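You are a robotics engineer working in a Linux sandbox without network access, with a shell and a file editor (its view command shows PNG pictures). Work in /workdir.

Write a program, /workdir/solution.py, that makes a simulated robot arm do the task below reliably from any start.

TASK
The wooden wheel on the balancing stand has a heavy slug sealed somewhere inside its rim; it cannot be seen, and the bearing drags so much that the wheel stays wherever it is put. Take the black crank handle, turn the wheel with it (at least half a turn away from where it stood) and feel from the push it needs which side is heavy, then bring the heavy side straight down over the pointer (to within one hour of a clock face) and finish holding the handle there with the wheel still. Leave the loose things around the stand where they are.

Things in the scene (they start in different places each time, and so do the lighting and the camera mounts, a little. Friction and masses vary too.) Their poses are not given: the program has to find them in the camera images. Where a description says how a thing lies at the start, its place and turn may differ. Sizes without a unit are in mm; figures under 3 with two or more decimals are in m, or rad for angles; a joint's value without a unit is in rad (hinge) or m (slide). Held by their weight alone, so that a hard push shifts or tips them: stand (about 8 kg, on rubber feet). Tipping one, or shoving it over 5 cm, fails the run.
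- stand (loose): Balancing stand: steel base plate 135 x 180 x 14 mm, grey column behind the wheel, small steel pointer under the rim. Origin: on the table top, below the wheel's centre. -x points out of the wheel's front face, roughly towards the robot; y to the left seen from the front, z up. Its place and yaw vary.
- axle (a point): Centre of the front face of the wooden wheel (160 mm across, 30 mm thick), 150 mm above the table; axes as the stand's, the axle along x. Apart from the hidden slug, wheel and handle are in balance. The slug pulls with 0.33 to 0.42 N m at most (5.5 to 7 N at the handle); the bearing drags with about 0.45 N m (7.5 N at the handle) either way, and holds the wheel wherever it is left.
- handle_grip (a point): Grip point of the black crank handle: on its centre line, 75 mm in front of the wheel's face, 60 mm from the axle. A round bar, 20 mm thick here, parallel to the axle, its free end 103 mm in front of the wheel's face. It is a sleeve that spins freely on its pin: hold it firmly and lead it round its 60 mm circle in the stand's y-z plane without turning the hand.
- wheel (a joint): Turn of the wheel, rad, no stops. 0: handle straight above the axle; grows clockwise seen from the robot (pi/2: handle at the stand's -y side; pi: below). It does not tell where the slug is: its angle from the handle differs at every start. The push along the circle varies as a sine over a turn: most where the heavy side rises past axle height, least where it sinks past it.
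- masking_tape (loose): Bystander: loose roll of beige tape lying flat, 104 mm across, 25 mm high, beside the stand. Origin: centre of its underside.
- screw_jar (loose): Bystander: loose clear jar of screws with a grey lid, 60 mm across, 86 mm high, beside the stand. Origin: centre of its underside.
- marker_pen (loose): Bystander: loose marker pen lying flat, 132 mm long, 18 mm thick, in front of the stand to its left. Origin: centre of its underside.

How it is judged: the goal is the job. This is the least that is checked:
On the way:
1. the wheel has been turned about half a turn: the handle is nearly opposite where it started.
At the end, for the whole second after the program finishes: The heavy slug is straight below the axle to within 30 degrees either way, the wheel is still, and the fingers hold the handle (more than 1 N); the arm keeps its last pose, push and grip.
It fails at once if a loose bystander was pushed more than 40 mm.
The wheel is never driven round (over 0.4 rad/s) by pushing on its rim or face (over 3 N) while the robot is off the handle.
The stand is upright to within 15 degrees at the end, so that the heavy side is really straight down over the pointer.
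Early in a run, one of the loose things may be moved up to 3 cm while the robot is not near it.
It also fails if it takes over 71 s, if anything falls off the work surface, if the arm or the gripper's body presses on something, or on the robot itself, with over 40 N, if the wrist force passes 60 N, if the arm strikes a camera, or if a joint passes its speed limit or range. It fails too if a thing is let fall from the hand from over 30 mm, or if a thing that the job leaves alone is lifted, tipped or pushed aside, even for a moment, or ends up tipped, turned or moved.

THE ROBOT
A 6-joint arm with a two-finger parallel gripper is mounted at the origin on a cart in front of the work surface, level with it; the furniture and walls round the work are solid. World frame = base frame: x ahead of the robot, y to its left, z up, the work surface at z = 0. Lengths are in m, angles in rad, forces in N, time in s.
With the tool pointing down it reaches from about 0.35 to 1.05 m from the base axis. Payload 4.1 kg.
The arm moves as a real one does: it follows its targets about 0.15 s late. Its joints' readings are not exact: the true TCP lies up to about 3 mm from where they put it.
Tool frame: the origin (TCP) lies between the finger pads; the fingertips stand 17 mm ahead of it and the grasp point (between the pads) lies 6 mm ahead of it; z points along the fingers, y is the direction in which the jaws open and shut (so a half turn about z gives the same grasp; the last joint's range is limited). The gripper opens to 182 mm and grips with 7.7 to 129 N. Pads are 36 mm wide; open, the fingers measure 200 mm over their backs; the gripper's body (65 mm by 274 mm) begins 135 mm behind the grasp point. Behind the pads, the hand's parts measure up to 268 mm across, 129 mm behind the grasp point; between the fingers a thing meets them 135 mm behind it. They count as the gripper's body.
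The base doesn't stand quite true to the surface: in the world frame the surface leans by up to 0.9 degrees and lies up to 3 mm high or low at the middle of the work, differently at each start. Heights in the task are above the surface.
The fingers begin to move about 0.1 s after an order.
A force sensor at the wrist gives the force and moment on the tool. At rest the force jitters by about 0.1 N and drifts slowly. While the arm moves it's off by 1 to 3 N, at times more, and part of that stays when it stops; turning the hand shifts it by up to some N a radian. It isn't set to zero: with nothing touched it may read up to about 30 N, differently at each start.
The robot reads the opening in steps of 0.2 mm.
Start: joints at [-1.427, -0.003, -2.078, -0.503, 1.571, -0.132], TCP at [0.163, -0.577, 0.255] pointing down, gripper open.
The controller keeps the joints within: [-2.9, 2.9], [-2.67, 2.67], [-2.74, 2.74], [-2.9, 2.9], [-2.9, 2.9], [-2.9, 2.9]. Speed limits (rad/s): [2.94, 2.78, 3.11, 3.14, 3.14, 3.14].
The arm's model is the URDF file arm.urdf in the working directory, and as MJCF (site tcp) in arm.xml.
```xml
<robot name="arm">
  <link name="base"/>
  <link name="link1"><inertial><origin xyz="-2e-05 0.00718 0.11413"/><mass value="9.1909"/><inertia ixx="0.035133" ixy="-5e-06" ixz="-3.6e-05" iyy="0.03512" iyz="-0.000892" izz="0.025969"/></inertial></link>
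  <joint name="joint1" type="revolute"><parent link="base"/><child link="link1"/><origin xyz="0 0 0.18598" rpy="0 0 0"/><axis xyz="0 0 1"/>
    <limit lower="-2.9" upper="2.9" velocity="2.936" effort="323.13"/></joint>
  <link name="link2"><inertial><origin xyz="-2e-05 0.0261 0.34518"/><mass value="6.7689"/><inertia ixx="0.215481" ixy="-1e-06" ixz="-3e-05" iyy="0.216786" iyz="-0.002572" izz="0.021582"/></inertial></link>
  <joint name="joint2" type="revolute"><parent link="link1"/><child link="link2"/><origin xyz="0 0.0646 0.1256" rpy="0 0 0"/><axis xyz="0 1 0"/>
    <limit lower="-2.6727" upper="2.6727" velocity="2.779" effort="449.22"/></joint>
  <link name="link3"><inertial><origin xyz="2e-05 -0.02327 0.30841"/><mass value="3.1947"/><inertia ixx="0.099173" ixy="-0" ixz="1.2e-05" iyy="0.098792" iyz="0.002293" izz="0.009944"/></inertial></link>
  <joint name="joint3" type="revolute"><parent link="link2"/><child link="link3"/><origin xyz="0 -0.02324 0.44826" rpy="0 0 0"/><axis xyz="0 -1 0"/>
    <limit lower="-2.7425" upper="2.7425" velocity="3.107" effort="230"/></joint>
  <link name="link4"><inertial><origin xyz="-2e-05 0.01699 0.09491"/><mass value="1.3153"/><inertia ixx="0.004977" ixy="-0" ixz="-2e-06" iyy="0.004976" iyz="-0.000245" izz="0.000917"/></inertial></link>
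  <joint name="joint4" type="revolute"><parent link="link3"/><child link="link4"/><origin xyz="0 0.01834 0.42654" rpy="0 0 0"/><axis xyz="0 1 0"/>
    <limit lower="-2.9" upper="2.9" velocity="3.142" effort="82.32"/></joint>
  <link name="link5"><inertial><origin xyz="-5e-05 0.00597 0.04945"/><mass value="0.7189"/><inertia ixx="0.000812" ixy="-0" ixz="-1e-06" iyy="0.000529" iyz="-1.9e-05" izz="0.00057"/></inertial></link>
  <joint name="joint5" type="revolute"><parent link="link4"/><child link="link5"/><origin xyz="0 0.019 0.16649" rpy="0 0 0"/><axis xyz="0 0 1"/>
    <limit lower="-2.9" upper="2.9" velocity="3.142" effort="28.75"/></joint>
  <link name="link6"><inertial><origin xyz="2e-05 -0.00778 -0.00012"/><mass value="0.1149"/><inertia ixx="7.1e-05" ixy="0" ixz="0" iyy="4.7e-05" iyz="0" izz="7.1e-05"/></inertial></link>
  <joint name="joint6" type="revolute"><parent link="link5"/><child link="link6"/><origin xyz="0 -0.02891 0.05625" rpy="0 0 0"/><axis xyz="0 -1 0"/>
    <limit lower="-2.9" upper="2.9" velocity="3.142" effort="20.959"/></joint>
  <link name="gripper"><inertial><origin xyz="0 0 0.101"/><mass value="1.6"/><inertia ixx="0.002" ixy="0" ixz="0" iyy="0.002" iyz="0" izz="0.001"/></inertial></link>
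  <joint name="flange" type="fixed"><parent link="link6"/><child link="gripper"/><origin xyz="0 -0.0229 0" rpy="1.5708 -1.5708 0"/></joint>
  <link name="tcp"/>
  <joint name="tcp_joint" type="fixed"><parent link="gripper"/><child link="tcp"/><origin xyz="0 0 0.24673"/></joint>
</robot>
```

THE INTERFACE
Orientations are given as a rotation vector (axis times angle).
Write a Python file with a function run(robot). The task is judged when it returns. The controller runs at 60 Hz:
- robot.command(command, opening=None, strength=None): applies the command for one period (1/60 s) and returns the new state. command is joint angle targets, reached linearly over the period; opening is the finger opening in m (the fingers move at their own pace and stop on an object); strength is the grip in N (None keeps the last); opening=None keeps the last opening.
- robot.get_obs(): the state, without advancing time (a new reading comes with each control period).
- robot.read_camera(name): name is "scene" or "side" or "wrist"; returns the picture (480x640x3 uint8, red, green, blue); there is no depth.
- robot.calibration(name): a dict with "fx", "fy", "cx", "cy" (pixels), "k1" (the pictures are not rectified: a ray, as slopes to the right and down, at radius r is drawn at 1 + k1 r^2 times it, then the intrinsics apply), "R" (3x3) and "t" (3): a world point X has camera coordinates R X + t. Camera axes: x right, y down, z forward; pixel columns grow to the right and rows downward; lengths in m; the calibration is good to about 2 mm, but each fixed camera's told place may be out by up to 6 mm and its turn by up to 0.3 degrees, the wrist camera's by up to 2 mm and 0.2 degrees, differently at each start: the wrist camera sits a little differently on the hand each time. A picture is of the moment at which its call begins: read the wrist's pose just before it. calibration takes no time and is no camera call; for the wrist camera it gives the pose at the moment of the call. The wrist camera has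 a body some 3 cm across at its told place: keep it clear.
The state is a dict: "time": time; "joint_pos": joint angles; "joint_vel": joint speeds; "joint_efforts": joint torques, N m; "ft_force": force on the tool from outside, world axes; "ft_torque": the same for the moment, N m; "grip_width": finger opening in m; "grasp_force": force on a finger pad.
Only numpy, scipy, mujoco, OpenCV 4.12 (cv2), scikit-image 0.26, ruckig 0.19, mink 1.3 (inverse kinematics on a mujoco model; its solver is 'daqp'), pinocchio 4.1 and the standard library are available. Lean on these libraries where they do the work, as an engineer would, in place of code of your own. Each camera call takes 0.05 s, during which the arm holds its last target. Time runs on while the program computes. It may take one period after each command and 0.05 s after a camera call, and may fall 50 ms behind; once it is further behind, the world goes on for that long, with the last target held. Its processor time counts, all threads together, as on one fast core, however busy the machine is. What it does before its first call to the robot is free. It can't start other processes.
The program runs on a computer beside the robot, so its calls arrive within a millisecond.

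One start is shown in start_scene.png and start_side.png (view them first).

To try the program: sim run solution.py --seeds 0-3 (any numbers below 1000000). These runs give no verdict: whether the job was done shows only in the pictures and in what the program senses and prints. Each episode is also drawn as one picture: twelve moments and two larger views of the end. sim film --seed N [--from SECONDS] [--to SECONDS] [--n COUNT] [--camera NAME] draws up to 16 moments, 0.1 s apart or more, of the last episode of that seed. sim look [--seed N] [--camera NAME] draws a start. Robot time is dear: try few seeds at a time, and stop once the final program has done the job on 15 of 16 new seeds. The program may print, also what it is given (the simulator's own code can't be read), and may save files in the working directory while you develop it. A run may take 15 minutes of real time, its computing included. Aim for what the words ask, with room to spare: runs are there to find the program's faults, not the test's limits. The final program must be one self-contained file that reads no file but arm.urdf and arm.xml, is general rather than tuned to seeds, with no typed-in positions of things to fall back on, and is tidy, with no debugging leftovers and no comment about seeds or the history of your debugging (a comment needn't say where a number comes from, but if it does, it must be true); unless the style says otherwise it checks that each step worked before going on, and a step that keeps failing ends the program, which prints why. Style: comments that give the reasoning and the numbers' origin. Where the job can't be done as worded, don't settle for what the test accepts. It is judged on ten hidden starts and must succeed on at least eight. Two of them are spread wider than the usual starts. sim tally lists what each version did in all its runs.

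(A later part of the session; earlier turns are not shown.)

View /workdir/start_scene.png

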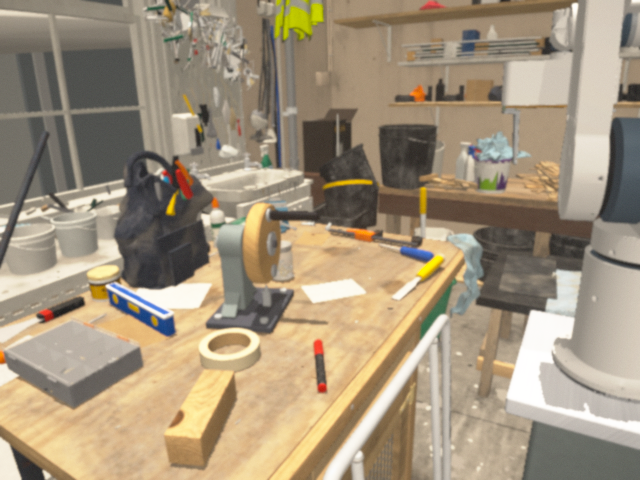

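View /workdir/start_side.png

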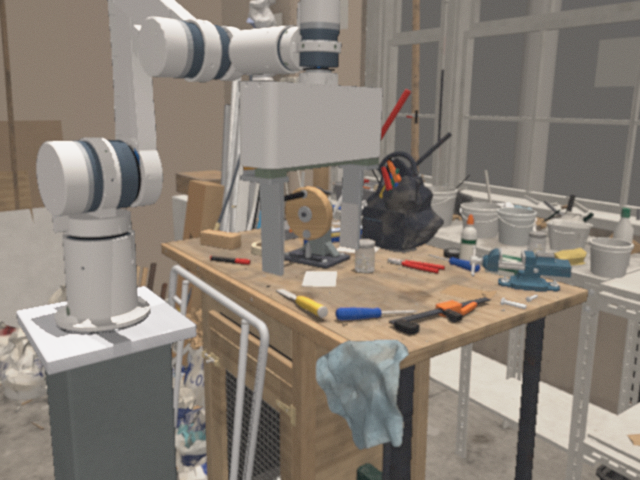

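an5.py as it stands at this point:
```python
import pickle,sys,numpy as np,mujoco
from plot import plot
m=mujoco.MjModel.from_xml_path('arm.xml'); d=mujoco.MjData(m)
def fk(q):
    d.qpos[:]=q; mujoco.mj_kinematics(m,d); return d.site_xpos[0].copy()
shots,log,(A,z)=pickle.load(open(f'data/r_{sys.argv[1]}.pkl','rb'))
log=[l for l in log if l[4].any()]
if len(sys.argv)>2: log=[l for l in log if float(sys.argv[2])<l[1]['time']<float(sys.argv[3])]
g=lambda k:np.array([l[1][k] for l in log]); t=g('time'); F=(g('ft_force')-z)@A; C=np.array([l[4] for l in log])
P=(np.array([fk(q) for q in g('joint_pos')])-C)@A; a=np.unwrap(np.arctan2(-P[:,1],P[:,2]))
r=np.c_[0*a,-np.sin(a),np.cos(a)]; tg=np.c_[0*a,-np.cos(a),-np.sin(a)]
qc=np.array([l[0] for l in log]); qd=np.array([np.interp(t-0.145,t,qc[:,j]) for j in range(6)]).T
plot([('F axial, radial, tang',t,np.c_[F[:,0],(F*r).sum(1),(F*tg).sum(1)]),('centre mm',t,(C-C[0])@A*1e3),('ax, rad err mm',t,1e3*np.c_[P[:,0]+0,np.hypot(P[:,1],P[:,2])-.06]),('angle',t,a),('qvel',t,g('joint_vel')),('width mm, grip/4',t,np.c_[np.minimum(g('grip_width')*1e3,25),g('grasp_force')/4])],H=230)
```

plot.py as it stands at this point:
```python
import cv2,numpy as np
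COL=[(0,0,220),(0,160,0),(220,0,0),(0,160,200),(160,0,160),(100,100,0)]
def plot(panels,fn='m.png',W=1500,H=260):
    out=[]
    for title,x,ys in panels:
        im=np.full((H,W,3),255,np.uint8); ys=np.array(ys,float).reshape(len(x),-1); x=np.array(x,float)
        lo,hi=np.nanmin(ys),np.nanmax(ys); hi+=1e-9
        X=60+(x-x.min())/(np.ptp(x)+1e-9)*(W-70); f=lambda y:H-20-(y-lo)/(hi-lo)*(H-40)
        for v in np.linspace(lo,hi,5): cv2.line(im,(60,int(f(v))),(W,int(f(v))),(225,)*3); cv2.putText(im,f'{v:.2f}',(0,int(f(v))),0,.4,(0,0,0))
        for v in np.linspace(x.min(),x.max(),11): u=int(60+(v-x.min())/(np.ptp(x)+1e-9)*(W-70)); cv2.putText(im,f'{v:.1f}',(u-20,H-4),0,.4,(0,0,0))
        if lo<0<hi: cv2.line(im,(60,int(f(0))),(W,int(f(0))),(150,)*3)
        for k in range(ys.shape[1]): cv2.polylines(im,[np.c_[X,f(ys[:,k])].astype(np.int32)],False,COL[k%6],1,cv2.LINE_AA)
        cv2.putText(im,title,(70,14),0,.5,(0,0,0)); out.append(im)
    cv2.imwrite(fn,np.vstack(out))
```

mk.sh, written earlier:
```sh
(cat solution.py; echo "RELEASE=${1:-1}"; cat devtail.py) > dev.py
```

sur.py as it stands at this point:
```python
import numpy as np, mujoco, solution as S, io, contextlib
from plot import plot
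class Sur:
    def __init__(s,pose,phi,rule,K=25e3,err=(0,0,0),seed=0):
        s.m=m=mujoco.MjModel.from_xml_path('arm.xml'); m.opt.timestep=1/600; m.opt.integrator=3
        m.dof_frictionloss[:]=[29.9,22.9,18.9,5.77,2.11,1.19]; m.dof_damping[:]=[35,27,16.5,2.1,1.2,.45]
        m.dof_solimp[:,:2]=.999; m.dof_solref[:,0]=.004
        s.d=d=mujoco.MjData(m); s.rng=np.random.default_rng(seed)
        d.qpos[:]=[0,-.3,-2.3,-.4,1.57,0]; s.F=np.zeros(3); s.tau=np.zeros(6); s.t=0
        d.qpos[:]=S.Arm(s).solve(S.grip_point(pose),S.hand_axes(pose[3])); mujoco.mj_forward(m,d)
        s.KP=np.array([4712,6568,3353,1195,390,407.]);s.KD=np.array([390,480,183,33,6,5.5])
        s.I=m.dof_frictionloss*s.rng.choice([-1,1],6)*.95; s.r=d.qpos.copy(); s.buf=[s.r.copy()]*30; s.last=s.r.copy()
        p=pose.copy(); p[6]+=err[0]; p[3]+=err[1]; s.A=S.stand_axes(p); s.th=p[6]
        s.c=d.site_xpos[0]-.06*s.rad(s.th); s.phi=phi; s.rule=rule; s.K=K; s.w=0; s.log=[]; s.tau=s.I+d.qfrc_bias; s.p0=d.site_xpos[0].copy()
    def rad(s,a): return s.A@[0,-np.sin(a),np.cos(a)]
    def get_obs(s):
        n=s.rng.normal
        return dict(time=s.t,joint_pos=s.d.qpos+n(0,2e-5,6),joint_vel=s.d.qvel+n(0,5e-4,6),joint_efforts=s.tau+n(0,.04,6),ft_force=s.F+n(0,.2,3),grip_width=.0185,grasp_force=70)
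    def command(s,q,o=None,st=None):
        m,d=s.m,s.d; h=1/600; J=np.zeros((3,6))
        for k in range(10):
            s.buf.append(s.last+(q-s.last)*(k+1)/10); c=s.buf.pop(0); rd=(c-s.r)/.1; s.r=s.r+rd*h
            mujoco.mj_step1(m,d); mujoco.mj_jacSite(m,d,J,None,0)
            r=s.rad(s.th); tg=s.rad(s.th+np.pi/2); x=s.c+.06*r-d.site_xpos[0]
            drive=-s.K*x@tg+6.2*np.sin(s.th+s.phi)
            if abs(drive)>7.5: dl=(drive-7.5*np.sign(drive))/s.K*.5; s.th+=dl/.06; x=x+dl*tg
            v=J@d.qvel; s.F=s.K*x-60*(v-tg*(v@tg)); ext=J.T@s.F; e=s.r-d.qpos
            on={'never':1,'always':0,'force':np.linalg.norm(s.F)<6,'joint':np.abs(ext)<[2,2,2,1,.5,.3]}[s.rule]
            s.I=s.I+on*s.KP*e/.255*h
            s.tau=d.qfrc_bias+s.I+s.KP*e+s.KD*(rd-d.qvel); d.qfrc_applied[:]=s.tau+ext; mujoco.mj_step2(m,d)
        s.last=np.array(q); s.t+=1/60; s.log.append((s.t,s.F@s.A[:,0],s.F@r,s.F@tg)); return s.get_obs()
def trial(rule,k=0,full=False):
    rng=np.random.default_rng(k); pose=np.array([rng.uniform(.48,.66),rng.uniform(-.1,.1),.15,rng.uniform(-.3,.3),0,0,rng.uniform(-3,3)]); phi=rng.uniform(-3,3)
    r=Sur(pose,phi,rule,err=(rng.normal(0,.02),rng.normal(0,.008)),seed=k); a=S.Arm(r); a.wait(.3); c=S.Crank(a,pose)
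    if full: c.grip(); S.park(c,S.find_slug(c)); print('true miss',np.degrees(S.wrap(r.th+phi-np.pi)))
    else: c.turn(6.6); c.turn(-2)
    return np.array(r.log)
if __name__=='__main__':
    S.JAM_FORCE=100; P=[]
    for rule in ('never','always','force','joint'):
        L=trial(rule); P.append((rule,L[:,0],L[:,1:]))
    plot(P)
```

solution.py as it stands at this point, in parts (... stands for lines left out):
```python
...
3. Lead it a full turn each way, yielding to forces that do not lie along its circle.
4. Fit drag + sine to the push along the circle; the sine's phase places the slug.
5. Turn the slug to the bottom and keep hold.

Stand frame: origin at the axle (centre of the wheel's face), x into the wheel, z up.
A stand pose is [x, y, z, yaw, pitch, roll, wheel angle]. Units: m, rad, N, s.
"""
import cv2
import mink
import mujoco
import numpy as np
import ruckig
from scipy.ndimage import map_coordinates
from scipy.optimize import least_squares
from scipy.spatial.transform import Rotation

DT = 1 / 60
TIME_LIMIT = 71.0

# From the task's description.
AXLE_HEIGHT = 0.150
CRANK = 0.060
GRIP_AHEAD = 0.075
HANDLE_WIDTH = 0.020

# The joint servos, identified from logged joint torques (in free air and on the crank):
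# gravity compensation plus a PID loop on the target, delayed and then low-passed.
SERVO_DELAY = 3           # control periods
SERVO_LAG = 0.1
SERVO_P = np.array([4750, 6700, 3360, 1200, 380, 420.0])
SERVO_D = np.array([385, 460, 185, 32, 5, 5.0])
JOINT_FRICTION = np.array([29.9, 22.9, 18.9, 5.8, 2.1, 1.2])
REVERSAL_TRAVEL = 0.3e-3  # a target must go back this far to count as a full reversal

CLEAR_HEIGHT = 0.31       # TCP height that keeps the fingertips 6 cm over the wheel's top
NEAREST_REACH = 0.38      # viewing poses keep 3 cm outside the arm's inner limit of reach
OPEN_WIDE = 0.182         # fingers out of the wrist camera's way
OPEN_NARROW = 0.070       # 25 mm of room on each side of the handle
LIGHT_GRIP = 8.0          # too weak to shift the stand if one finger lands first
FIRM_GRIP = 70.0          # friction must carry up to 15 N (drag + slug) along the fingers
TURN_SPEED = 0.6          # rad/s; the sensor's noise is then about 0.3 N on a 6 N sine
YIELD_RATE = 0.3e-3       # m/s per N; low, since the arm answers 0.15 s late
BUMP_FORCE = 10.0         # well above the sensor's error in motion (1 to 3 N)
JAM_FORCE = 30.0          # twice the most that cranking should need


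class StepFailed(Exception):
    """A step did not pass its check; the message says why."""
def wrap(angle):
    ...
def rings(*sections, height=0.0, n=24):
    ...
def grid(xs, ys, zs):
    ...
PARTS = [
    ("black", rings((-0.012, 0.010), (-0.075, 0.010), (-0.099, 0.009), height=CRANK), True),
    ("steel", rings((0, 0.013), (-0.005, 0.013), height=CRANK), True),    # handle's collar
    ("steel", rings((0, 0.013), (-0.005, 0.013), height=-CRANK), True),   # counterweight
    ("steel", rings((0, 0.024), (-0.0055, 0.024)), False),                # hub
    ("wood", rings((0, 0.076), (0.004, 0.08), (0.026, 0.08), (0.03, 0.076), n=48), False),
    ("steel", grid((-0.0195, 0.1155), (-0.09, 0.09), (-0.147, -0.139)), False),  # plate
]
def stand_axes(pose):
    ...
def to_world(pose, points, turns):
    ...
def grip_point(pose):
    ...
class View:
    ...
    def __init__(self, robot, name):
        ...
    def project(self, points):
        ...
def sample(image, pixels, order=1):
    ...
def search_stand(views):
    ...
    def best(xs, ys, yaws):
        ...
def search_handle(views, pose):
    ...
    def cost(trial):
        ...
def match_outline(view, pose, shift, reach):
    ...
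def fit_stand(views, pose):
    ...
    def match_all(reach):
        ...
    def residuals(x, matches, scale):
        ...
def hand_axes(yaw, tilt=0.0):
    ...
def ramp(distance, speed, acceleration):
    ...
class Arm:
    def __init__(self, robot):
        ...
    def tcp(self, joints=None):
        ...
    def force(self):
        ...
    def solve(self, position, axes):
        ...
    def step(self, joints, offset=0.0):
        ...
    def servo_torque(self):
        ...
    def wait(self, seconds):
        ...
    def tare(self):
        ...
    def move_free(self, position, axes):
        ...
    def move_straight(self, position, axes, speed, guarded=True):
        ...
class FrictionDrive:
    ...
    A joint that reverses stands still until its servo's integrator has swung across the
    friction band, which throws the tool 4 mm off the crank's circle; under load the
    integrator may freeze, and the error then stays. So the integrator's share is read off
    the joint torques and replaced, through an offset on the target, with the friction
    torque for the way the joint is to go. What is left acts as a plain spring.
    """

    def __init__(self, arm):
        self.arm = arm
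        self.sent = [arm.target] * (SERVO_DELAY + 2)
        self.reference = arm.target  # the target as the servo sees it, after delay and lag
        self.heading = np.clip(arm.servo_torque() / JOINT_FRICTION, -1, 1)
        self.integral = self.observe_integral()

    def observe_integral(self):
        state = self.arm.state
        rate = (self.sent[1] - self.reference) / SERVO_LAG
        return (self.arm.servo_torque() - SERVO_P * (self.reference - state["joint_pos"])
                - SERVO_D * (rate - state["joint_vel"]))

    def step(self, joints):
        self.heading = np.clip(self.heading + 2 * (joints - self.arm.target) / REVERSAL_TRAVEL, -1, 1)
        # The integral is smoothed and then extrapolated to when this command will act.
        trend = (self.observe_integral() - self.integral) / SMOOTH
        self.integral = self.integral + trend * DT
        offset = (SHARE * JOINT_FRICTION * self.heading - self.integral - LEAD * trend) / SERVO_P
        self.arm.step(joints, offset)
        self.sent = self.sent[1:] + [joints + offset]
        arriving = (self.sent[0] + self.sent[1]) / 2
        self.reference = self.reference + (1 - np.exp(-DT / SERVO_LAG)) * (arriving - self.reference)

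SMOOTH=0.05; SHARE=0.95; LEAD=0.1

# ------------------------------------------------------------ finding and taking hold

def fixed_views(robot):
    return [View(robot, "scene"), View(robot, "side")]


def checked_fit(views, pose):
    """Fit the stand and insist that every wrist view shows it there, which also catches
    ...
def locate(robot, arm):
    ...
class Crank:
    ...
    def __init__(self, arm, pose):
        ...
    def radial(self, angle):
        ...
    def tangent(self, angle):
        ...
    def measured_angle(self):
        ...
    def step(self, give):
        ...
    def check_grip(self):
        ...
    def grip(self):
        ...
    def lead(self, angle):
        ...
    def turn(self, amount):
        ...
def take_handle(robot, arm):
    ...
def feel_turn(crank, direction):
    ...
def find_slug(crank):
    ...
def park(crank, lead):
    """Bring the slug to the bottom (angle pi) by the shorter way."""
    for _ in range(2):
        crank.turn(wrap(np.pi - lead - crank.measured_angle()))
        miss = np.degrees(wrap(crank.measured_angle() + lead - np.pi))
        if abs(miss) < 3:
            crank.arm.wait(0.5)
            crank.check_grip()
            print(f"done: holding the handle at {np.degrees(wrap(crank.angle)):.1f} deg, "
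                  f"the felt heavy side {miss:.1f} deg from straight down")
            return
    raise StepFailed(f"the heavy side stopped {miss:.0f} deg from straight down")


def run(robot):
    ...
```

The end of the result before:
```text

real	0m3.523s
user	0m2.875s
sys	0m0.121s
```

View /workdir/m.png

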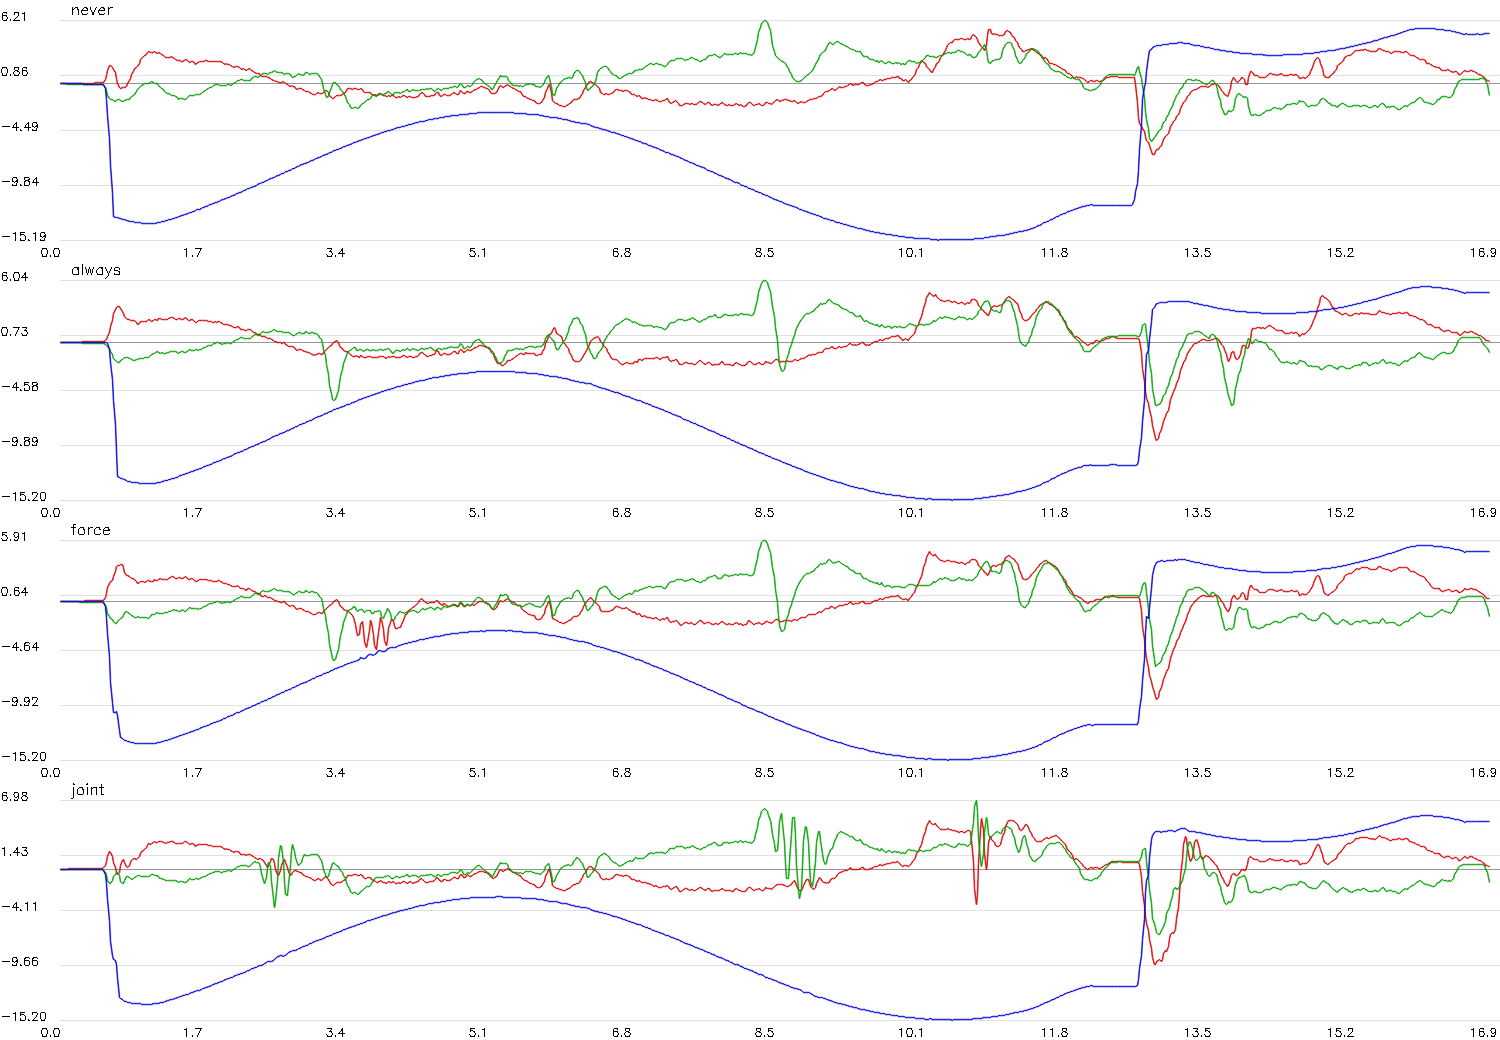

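```bash
cd /workdir; cat > sw.py <<'E'
from sur import *
from multiprocessing import Pool
base=dict(SMOOTH=.05,SHARE=.95,LEAD=.1,YIELD_RATE=.3e-3,REVERSAL_TRAVEL=.3e-3)
def f(ch):
    for k,v in {**base,**ch}.items(): setattr(S,k,v)
    S.JAM_FORCE=100
    R=[np.hypot(*trial(r,k)[:,1:3].T) for r in ('never','force','joint') for k in range(4)]
    return ch,np.round([np.mean([x.max() for x in R]),np.max([x.max() for x in R]),np.mean([np.sqrt((x**2).mean()) for x in R])],1)
for r in Pool(4).map(f,[{},dict(LEAD=.05),dict(LEAD=.15),dict(LEAD=0),dict(SHARE=.85),dict(SHARE=1.),dict(YIELD_RATE=.15e-3),dict(YIELD_RATE=.6e-3),dict(REVERSAL_TRAVEL=.1e-3),dict(REVERSAL_TRAVEL=.8e-3),dict(SMOOTH=.1,LEAD=.15),dict(SMOOTH=.03,LEAD=.08)]): print(r)
E
OMP_NUM_THREADS=1 python sw.py; sh mk.sh; sim run dev.py --seeds 3; python an5.py 69352
```

View /workdir/m.png

```text
({}, array([ 9.2, 11.3,  3.7]))
({'LEAD': 0.05}, array([10.3, 11.6,  4.1]))
({'LEAD': 0.15}, array([11.8, 14.8,  3.9]))
({'LEAD': 0}, array([12.8, 15.4,  4.7]))
({'SHARE': 0.85}, array([12.1, 16.6,  4.4]))
({'SHARE': 1.0}, array([ 8.7, 11.7,  3.5]))
({'YIELD_RATE': 0.00015}, array([12.7, 15. ,  5.8]))
({'YIELD_RATE': 0.0006}, array([ 8.3, 12.4,  2.5]))
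({'REVERSAL_TRAVEL': 0.0001}, array([ 9.2, 11. ,  3.7]))
({'REVERSAL_TRAVEL': 0.0008}, array([10.1, 12.3,  3.7]))
({'SMOOTH': 0.1, 'LEAD': 0.15}, array([ 9.8, 12.3,  3.8]))
({'SMOOTH': 0.03, 'LEAD': 0.08}, array([ 9.4, 11.5,  3.7]))
seed 3: ran (47.06 s, 2.23 s of it while the program computed)
  peaks (forces smoothed over 0.04 s; joint_speed as a share of its limit): {'wrist_N': 40.1, 'joint_speed': 0.51}
  printed:
    tag 69352
    stand at [0.51  0.039 0.148], yaw 3.1 deg, handle at -145.7 deg; outline matched (handle, wheel): [0.53 1.  ]
    stand at [0.51  0.039 0.148], yaw 3.0 deg, handle at -145.8 deg; outline matched (handle, wheel): [0.53 1.  ]
    trying again: the handle pushes back with over 30 N
    stand at [0.51  0.034 0.148], yaw 5.1 deg, handle at -171.6 deg; outline matched (handle, wheel): [0.88 1.  ]
    stand at [0.509 0.034 0.148], yaw 5.0 deg, handle at -171.6 deg; outline matched (handle, wheel): [0.88 1.  ]
    trying again: the handle pushes back with over 30 N
    stand at [0.51  0.039 0.148], yaw 3.4 deg, handle at -150.7 deg; outline matched (handle, wheel): [0.53 1.  ]
    stand at [0.51  0.039 0.148], yaw 3.3 deg, handle at -150.8 deg; outline matched (handle, wheel): [0.53 1.  ]
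    stopped: the handle pushes back with over 30 N
    zero drift [-0.12  0.07 -0.36]
seed 3 drawn, picture: /workdir/pics/film_11_3.png
1 run
```

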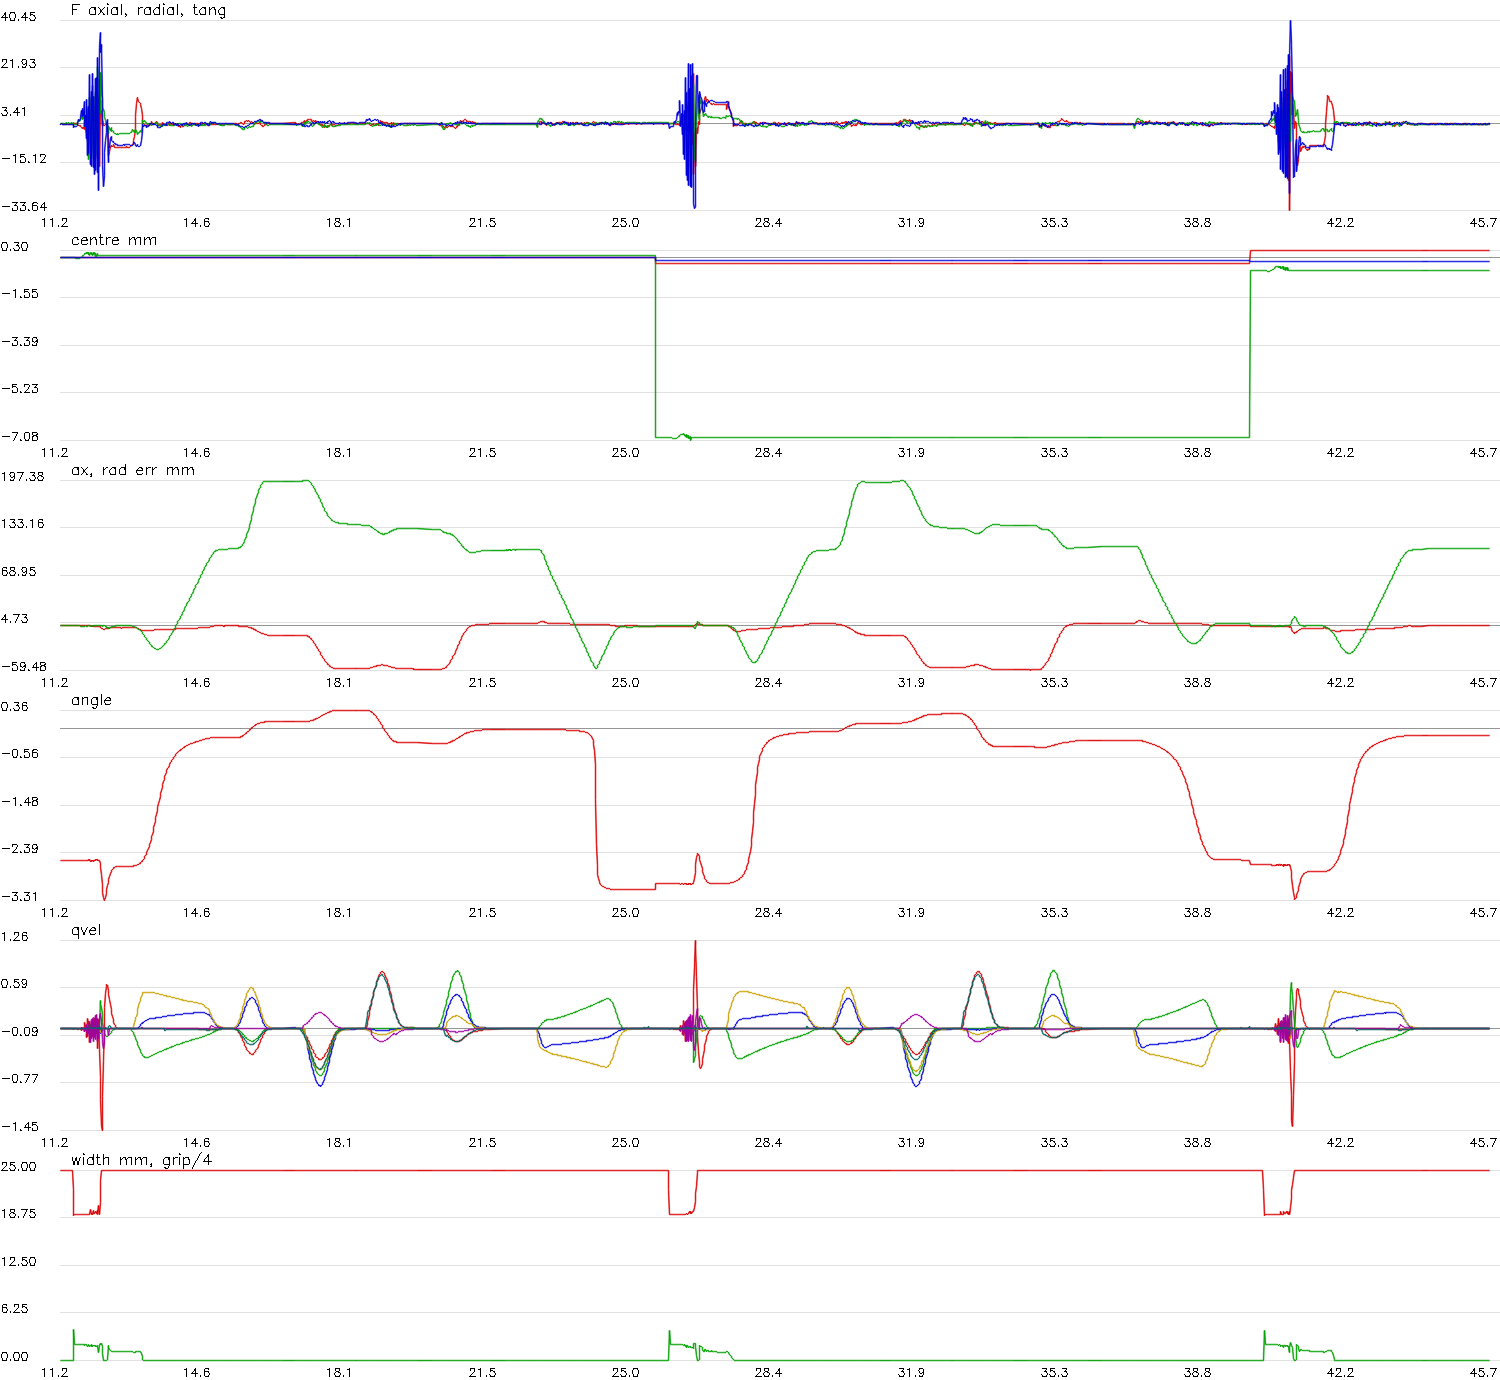

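```bash
cd /workdir; cp data/r_69352.pkl data/osc.pkl; cat > an10.py <<'E'
import pickle,numpy as np,mujoco
from plot import plot
from scipy.signal import lfilter
from scipy.optimize import least_squares
np.set_printoptions(precision=3,suppress=True,linewidth=200)
m=mujoco.MjModel.from_xml_path('arm.xml'); d=mujoco.MjData(m)
def grav(q):
    d.qpos[:]=q; d.qvel[:]=0; mujoco.mj_forward(m,d); return d.qfrc_bias.copy()
shots,log,_=pickle.load(open('data/osc.pkl','rb'))
log=[l for l in log if 10.8<l[1]['time']<12.15]
g=lambda k:np.array([l[1][k] for l in log]); t=g('time'); q=g('joint_pos'); v=g('joint_vel'); qc=np.array([l[0] for l in log]); print(np.diff(t).max())
tau=g('joint_efforts')-np.array([grav(x) for x in q]); P=[]
KP=np.array([4712,6568,3353,1195,390,407.]);KD=np.array([390,480,183,33,6,5.5])
for j in range(6):
    # FIR from command increments to torque increments
    y=np.diff(tau[:,j]+KP[j]*q[:,j]+KD[j]*v[:,j]); u=np.diff(qc[:,j]); N=9
    A=np.array([u[N-k:len(u)-k] for k in range(N)]).T; c=np.linalg.lstsq(A,y[N:],rcond=None)[0]; print(j,c/KP[j],(A@c-y[N:]).std()/y.std())
    if j in (0,2,4): P.append((f'j{j+1} cmd, tau/Kp, q',t,1e3*np.c_[qc[:,j]-qc[0,j],tau[:,j]/KP[j],q[:,j]-q[0,j]]))
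plot(P,H=330)
E
python an10.py
```

View /workdir/m.png

```text
0.01670000000000016
0 [-0.006 -0.005  0.018  0.026  0.973  0.921  1.015  1.19  -0.464] 0.31205104969700737
1 [-0.009  0.034  0.257  0.23   2.087  2.962  3.035  3.8    1.241] 0.1149778221932794
2 [ 0.006  0.018  0.167  0.211  0.778  0.234  0.193  0.382 -0.621] 0.1851695831732812
3 [ 0.217  0.23   0.503  0.287  0.359  0.148  0.082  0.15  -0.166] 0.2916104170310975
4 [ 0.219  0.266  0.388  0.136  0.591  0.398  0.288  0.331 -0.097] 0.20269539736373055
5 [0.003 0.004 0.058 0.059 0.091 0.087 0.103 0.101 0.047] 0.7281961519508348
```

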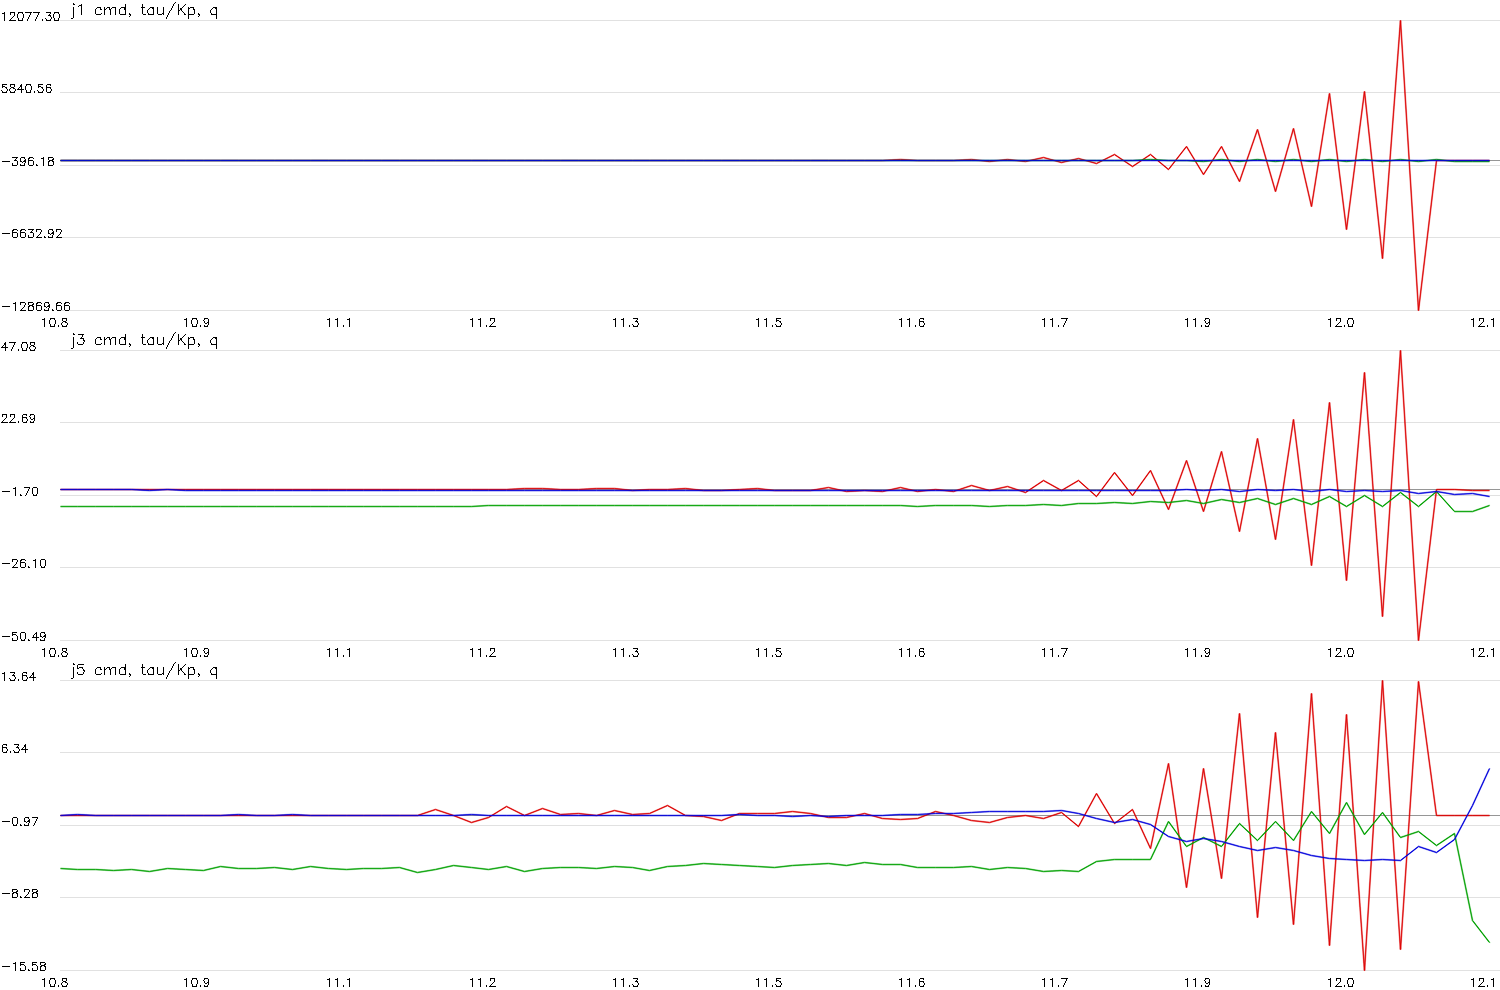

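```bash
cd /workdir; cat > probe2.py <<'E'
import numpy as np,pickle
def run(robot):
    q=robot.get_obs()['joint_pos'].copy(); L=[]; rng=np.random.default_rng(0)
    for k in range(300):
        c=q+(k>10)*rng.uniform(-1,1,6)*np.array([3,1.5,3,3,3,2])*1e-3; L.append((c,robot.command(c)))
    pickle.dump(L,open('data/dither.pkl','wb'))
E
sim run probe2.py --seeds 9; cat > an11.py <<'E'
import pickle,numpy as np
np.set_printoptions(precision=3,suppress=True,linewidth=200)
L=pickle.load(open('data/dither.pkl','rb')); qc=np.array([l[0] for l in L]); g=lambda k:np.array([l[1][k] for l in L]); tau=g('joint_efforts'); q=g('joint_pos'); v=g('joint_vel')
KP=np.array([4712,6568,3353,1195,390,407.])
print(q.std(0)*1e3,v.std(0)*1e3)
for j in range(6):
    y=np.diff(tau[:,j]); u=np.diff(qc[:,j]); N=40
    A=np.array([u[N-k:len(u)-k] for k in range(N)]).T; c=np.linalg.lstsq(A,y[N:],rcond=None)[0]; print(j,(np.cumsum(c)/KP[j])[[0,1,2,3,4,5,6,7,8,9,10,12,15,20,30]],(A@c-y[N:]).std()/KP[j]*1e3)
E
python an11.py
```

```text
seed 9: ran (6.3 s)
  peaks (forces smoothed over 0.04 s; joint_speed as a share of its limit): {'wrist_N': 0.36, 'joint_speed': 0.01}
seed 9 drawn, picture: /workdir/pics/film_12_9.png
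1 run
[0.022 0.021 0.022 0.021 0.02  0.02 ] [0.321 0.299 0.428 0.546 0.341 0.362]
0 [-0.002  0.043  0.327  0.555  0.709  0.819  0.898  0.958  1.008  1.049  1.086  1.152  1.247  1.389  1.589] 0.023060198262478532
1 [-0.001  0.04   0.3    0.512  0.662  0.771  0.851  0.917  0.97   1.017  1.058  1.132  1.231  1.375  1.569] 0.015013414773414247
2 [-0.002  0.029  0.23   0.406  0.544  0.652  0.74   0.815  0.881  0.94   0.993  1.089  1.214  1.381  1.592] 0.025468404916357996
3 [-0.003  0.015  0.139  0.27   0.387  0.495  0.591  0.678  0.758  0.831  0.897  1.016  1.168  1.367  1.634] 0.05983973525194393
4 [-0.011 -0.011  0.106  0.227  0.347  0.456  0.559  0.655  0.739  0.818  0.886  1.03   1.181  1.384  1.635] 0.16952589408155203
5 [0.008 0.022 0.097 0.21  0.332 0.428 0.531 0.624 0.726 0.822 0.905 1.063 1.251 1.443 1.618] 0.16594516609459803
```

```bash
cd /workdir; cat >> an11.py <<'E'
from scipy.signal import lfilter
from scipy.optimize import least_squares
t=np.arange(len(L))/60; tt=np.arange(0,t[-1]+.01,1/1200)
def lp(x,T): a=np.exp(-1/1200/max(abs(T),1e-4)); return lfilter([1-a],[1,-a],x)
def fit(p,j):
    r=lp(lp(np.interp(tt-p[0],t,qc[:,j]-qc[0,j]),p[1]),p[2]); rd=np.interp(t,tt,np.gradient(r,tt)); I=np.interp(t,tt,np.cumsum(r)/1200); r=np.interp(t,tt,r)
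    A=np.c_[r,rd,I,np.ones_like(t),t]; c=np.linalg.lstsq(A,tau[:,j],rcond=None)[0]; return c,(A@c-tau[:,j])/KP[j]*1e3
s=least_squares(lambda p:np.concatenate([fit(p,j)[1] for j in range(4)]),[.015,.04,.09],diff_step=.02); print(s.x*1e3)
for j in range(6): c,r=fit(s.x,j); print(c[:3],r.std())
E
python an11.py | tail -7
```

```text
[25.687 79.854 44.966]
[ 4704.693   417.215 18487.565] 0.011662798535423593
[ 6579.983   526.146 25786.521] 0.020715195988612854
[ 3323.763   200.544 13007.284] 0.04423838423810901
[1200.324   39.165 4735.604] 0.05129276450978736
[ 409.412   11.659 1691.202] 0.12813113787811856
[ 404.723    6.513 1613.212] 0.1252003983236879
```

```bash
cd /workdir; python - <<'E'
s=open('solution.py').read()
a=s.index("# The joint servos, ident"); b=s.index("JOINT_FRICTION =")
s=s[:a]+'''# The joint servos, identified from joint torques logged in free air: gravity compensation
# plus a PID loop on the target, which is first delayed and passed through two lags.
SERVO_DELAY = 2           # control periods
SERVO_LAGS = (0.080, 0.045)
SERVO_P = np.array([4705, 6580, 3325, 1200, 405, 405.0])
SERVO_D = np.array([410, 515, 195, 38, 11, 6.0])
'''+s[b:]
a=s.index("    def __init__(self, arm):\n        self.arm = arm\n        self.sent"); b=s.index("SMOOTH=0.05")
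s=s[:a]+'''    def __init__(self, arm):
        self.arm = arm
        first, second = 1 / np.array(SERVO_LAGS)
        self.decay = expm(DT * np.array([[-first, 0], [second, -second]]))
        self.in_transit = deque([arm.target] * SERVO_DELAY)
        self.lagged = np.array([arm.target] * 2)  # the target behind each of the two lags
        self.heading = np.clip(arm.servo_torque() / JOINT_FRICTION, -1, 1)
        self.integral = self.observe_integral()

    def observe_integral(self):
        state = self.arm.state
        rate = (self.lagged[0] - self.lagged[1]) / SERVO_LAGS[1]
        return (self.arm.servo_torque() - SERVO_P * (self.lagged[1] - state["joint_pos"])
                - SERVO_D * (rate - state["joint_vel"]))

    def step(self, joints):
        self.heading = np.clip(self.heading + 2 * (joints - self.arm.target) / REVERSAL_TRAVEL, -1, 1)
        # The integral is smoothed and then extrapolated to when this command will act.
        trend = (self.observe_integral() - self.integral) / SMOOTH
        self.integral = self.integral + trend * DT
        torque = SHARE * JOINT_FRICTION * self.heading - self.integral - LEAD * trend
        # A reversal needs twice the friction; the cap bounds the harm of a wrong model.
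        offset = np.clip(torque, -2.5 * JOINT_FRICTION, 2.5 * JOINT_FRICTION) / SERVO_P
        self.arm.step(joints, offset)
        self.in_transit.append(joints + offset)
        arriving = self.in_transit.popleft()
        self.lagged = arriving + self.decay @ (self.lagged - arriving)

'''+s[b:]
s=s.replace("import cv2\n","from collections import deque\n\nimport cv2\n").replace("from scipy.ndimage","from scipy.linalg import expm\nfrom scipy.ndimage")
open('solution.py','w').write(s)
s=open('sur.py').read()
s=s.replace("rd=(c-s.r)/.1; s.r=s.r+rd*h","s.r1=s.r1+(c-s.r1)/.08*h; rd=(s.r1-s.r)/.045; s.r=s.r+rd*h").replace("s.buf=[s.r.copy()]*30","s.r1=s.r.copy(); s.buf=[s.r.copy()]*MIS['d']")
s=s.replace("s.KD=np.array([390,480,183,33,6,5.5])","s.KD=np.array([410,515,195,38,11,6])*MIS['kd']; s.KP=s.KP*MIS['kp']; m.dof_frictionloss[:]*=MIS['f']").replace("class Sur:","MIS=dict(d=16,kd=1,kp=1,f=1)\nclass Sur:")
open('sur.py','w').write(s)
E
cat > sw.py <<'E'
from sur import *
from multiprocessing import Pool
base=dict(SMOOTH=.05,SHARE=.95,LEAD=.1,YIELD_RATE=.45e-3,REVERSAL_TRAVEL=.3e-3)
def f(ch):
    for k,v in {**base,**ch}.items(): setattr(S,k,v)
    S.JAM_FORCE=1000; out=[]
    for mis in ({},dict(d=8),dict(d=26),dict(kp=1.15,kd=1.25),dict(kp=.87,kd=.8),dict(f=.85),dict(f=1.15)):
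        MIS.update({**dict(d=16,kd=1,kp=1,f=1),**mis})
        R=[np.hypot(*trial(r,k)[:,1:3].T) for k,r in enumerate(('never','force','joint','force'))]
        out.append(round(float(np.mean([x.max() for x in R])),1))
    return ch,out
for r in Pool(4).map(f,[{},dict(LEAD=.05),dict(LEAD=0),dict(SMOOTH=.1,LEAD=.15),dict(SMOOTH=.1,LEAD=.1),dict(SMOOTH=.15,LEAD=.2),dict(SMOOTH=.1,LEAD=.15,YIELD_RATE=.7e-3),dict(SMOOTH=.1,LEAD=.15,REVERSAL_TRAVEL=.6e-3)]): print(r)
E
OMP_NUM_THREADS=1 python sw.py
cat > an12.py <<'E'
import pickle,numpy as np,solution as S
L=pickle.load(open('data/dither.pkl','rb'))
class R:
    def get_obs(s): return L[0][1]
a=S.Arm(R()); a.target=L[0][0]; d=S.FrictionDrive(a); I=[]
for c,o in L[1:]:
    a.state=o; d.in_transit.append(c); x=d.in_transit.popleft(); d.lagged=x+d.decay@(d.lagged-x); I.append(d.observe_integral()/S.SERVO_P)
print('observer jitter mrad',(np.diff(I,axis=0).std(0)*1e3).round(3))
E
python an12.py
```

```text
({}, [8.0, 8.2, 12.8, 8.3, 12.1, 10.0, 12.7])
({'LEAD': 0.05}, [8.9, 9.0, 11.6, 8.6, 12.1, 11.3, 11.0])
({'LEAD': 0}, [13.7, 11.6, 22.1, 10.7, 17.2, 13.8, 15.8])
({'SMOOTH': 0.1, 'LEAD': 0.15}, [10.1, 9.1, 14.3, 8.2, 13.5, 10.3, 12.5])
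({'SMOOTH': 0.1, 'LEAD': 0.1}, [9.4, 9.1, 13.4, 8.9, 13.6, 11.5, 11.2])
({'SMOOTH': 0.15, 'LEAD': 0.2}, [11.4, 9.5, 15.2, 8.3, 14.0, 10.6, 13.1])
({'SMOOTH': 0.1, 'LEAD': 0.15, 'YIELD_RATE': 0.0007}, [14.3, 11.1, 31.6, 10.1, 22.8, 16.8, 12.6])
({'SMOOTH': 0.1, 'LEAD': 0.15, 'REVERSAL_TRAVEL': 0.0006}, [8.7, 9.9, 14.7, 9.0, 13.8, 9.5, 12.8])
observer jitter mrad [0.209 0.098 0.159 0.112 0.182 0.188]
```

```bash
cd /workdir; python - <<'E'
s=open('solution.py').read()
s=s.replace("\nSMOOTH=0.05; SHARE=0.95; LEAD=0.1\n",'''    def finish(self):
        """Fade the command to where the joints really are. The last command is held for
        good, and an offset left in it would creep the wheel once the integrator woke."""
        last, here = self.in_transit[-1], np.array(self.arm.state["joint_pos"])
        for joints in np.linspace(last, here, 20):
            self.arm.step(joints)

''')
s=s.replace('''        # The integral is smoothed and then extrapolated to when this command will act.
        trend = (self.observe_integral() - self.integral) / SMOOTH''','''        # The integral is smoothed over 0.05 s and extrapolated by 0.08 s, since this command
        # will act late. Only 95 % of the friction is supplied, so that it moves no joint alone.
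        trend = (self.observe_integral() - self.integral) / 0.05''').replace("SHARE * JOINT","0.95 * JOINT").replace("LEAD * trend","0.08 * trend")
s=s.replace("YIELD_RATE = 0.3e-3       #","YIELD_RATE = 0.35e-3      #").replace("REVERSAL_TRAVEL = 0.3e-3","REVERSAL_TRAVEL = 0.4e-3")
s=s.replace("            crank.arm.wait(0.5)\n","            crank.drive.finish()\n            crank.arm.wait(1.0)\n")
open('solution.py','w').write(s)
E
sh mk.sh; sim run dev.py --seeds 3; python an5.py 69352
```

View /workdir/m.png

```text
seed 3: ran (48.46 s, 0.76 s of it while the program computed)
  peaks (forces smoothed over 0.04 s; joint_speed as a share of its limit): {'wrist_N': 18.98, 'joint_speed': 0.41}
  printed:
    tag 69352
    stand at [0.51  0.039 0.148], yaw 3.1 deg, handle at -145.7 deg; outline matched (handle, wheel): [0.53 1.  ]
    stand at [0.51  0.039 0.148], yaw 3.0 deg, handle at -145.8 deg; outline matched (handle, wheel): [0.53 1.  ]
    turn +1: slug 154.5 deg from the handle, pull 6.2 N, drag 7.8 N, scatter 0.2 N
    turn -1: slug 155.7 deg from the handle, pull 6.3 N, drag 7.9 N, scatter 0.3 N
    done: holding the handle at 25.2 deg, the felt heavy side 0.7 deg from straight down
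    zero drift [0.15 0.16 0.13]
seed 3 drawn, picture: /workdir/pics/film_13_3.png
1 run
```

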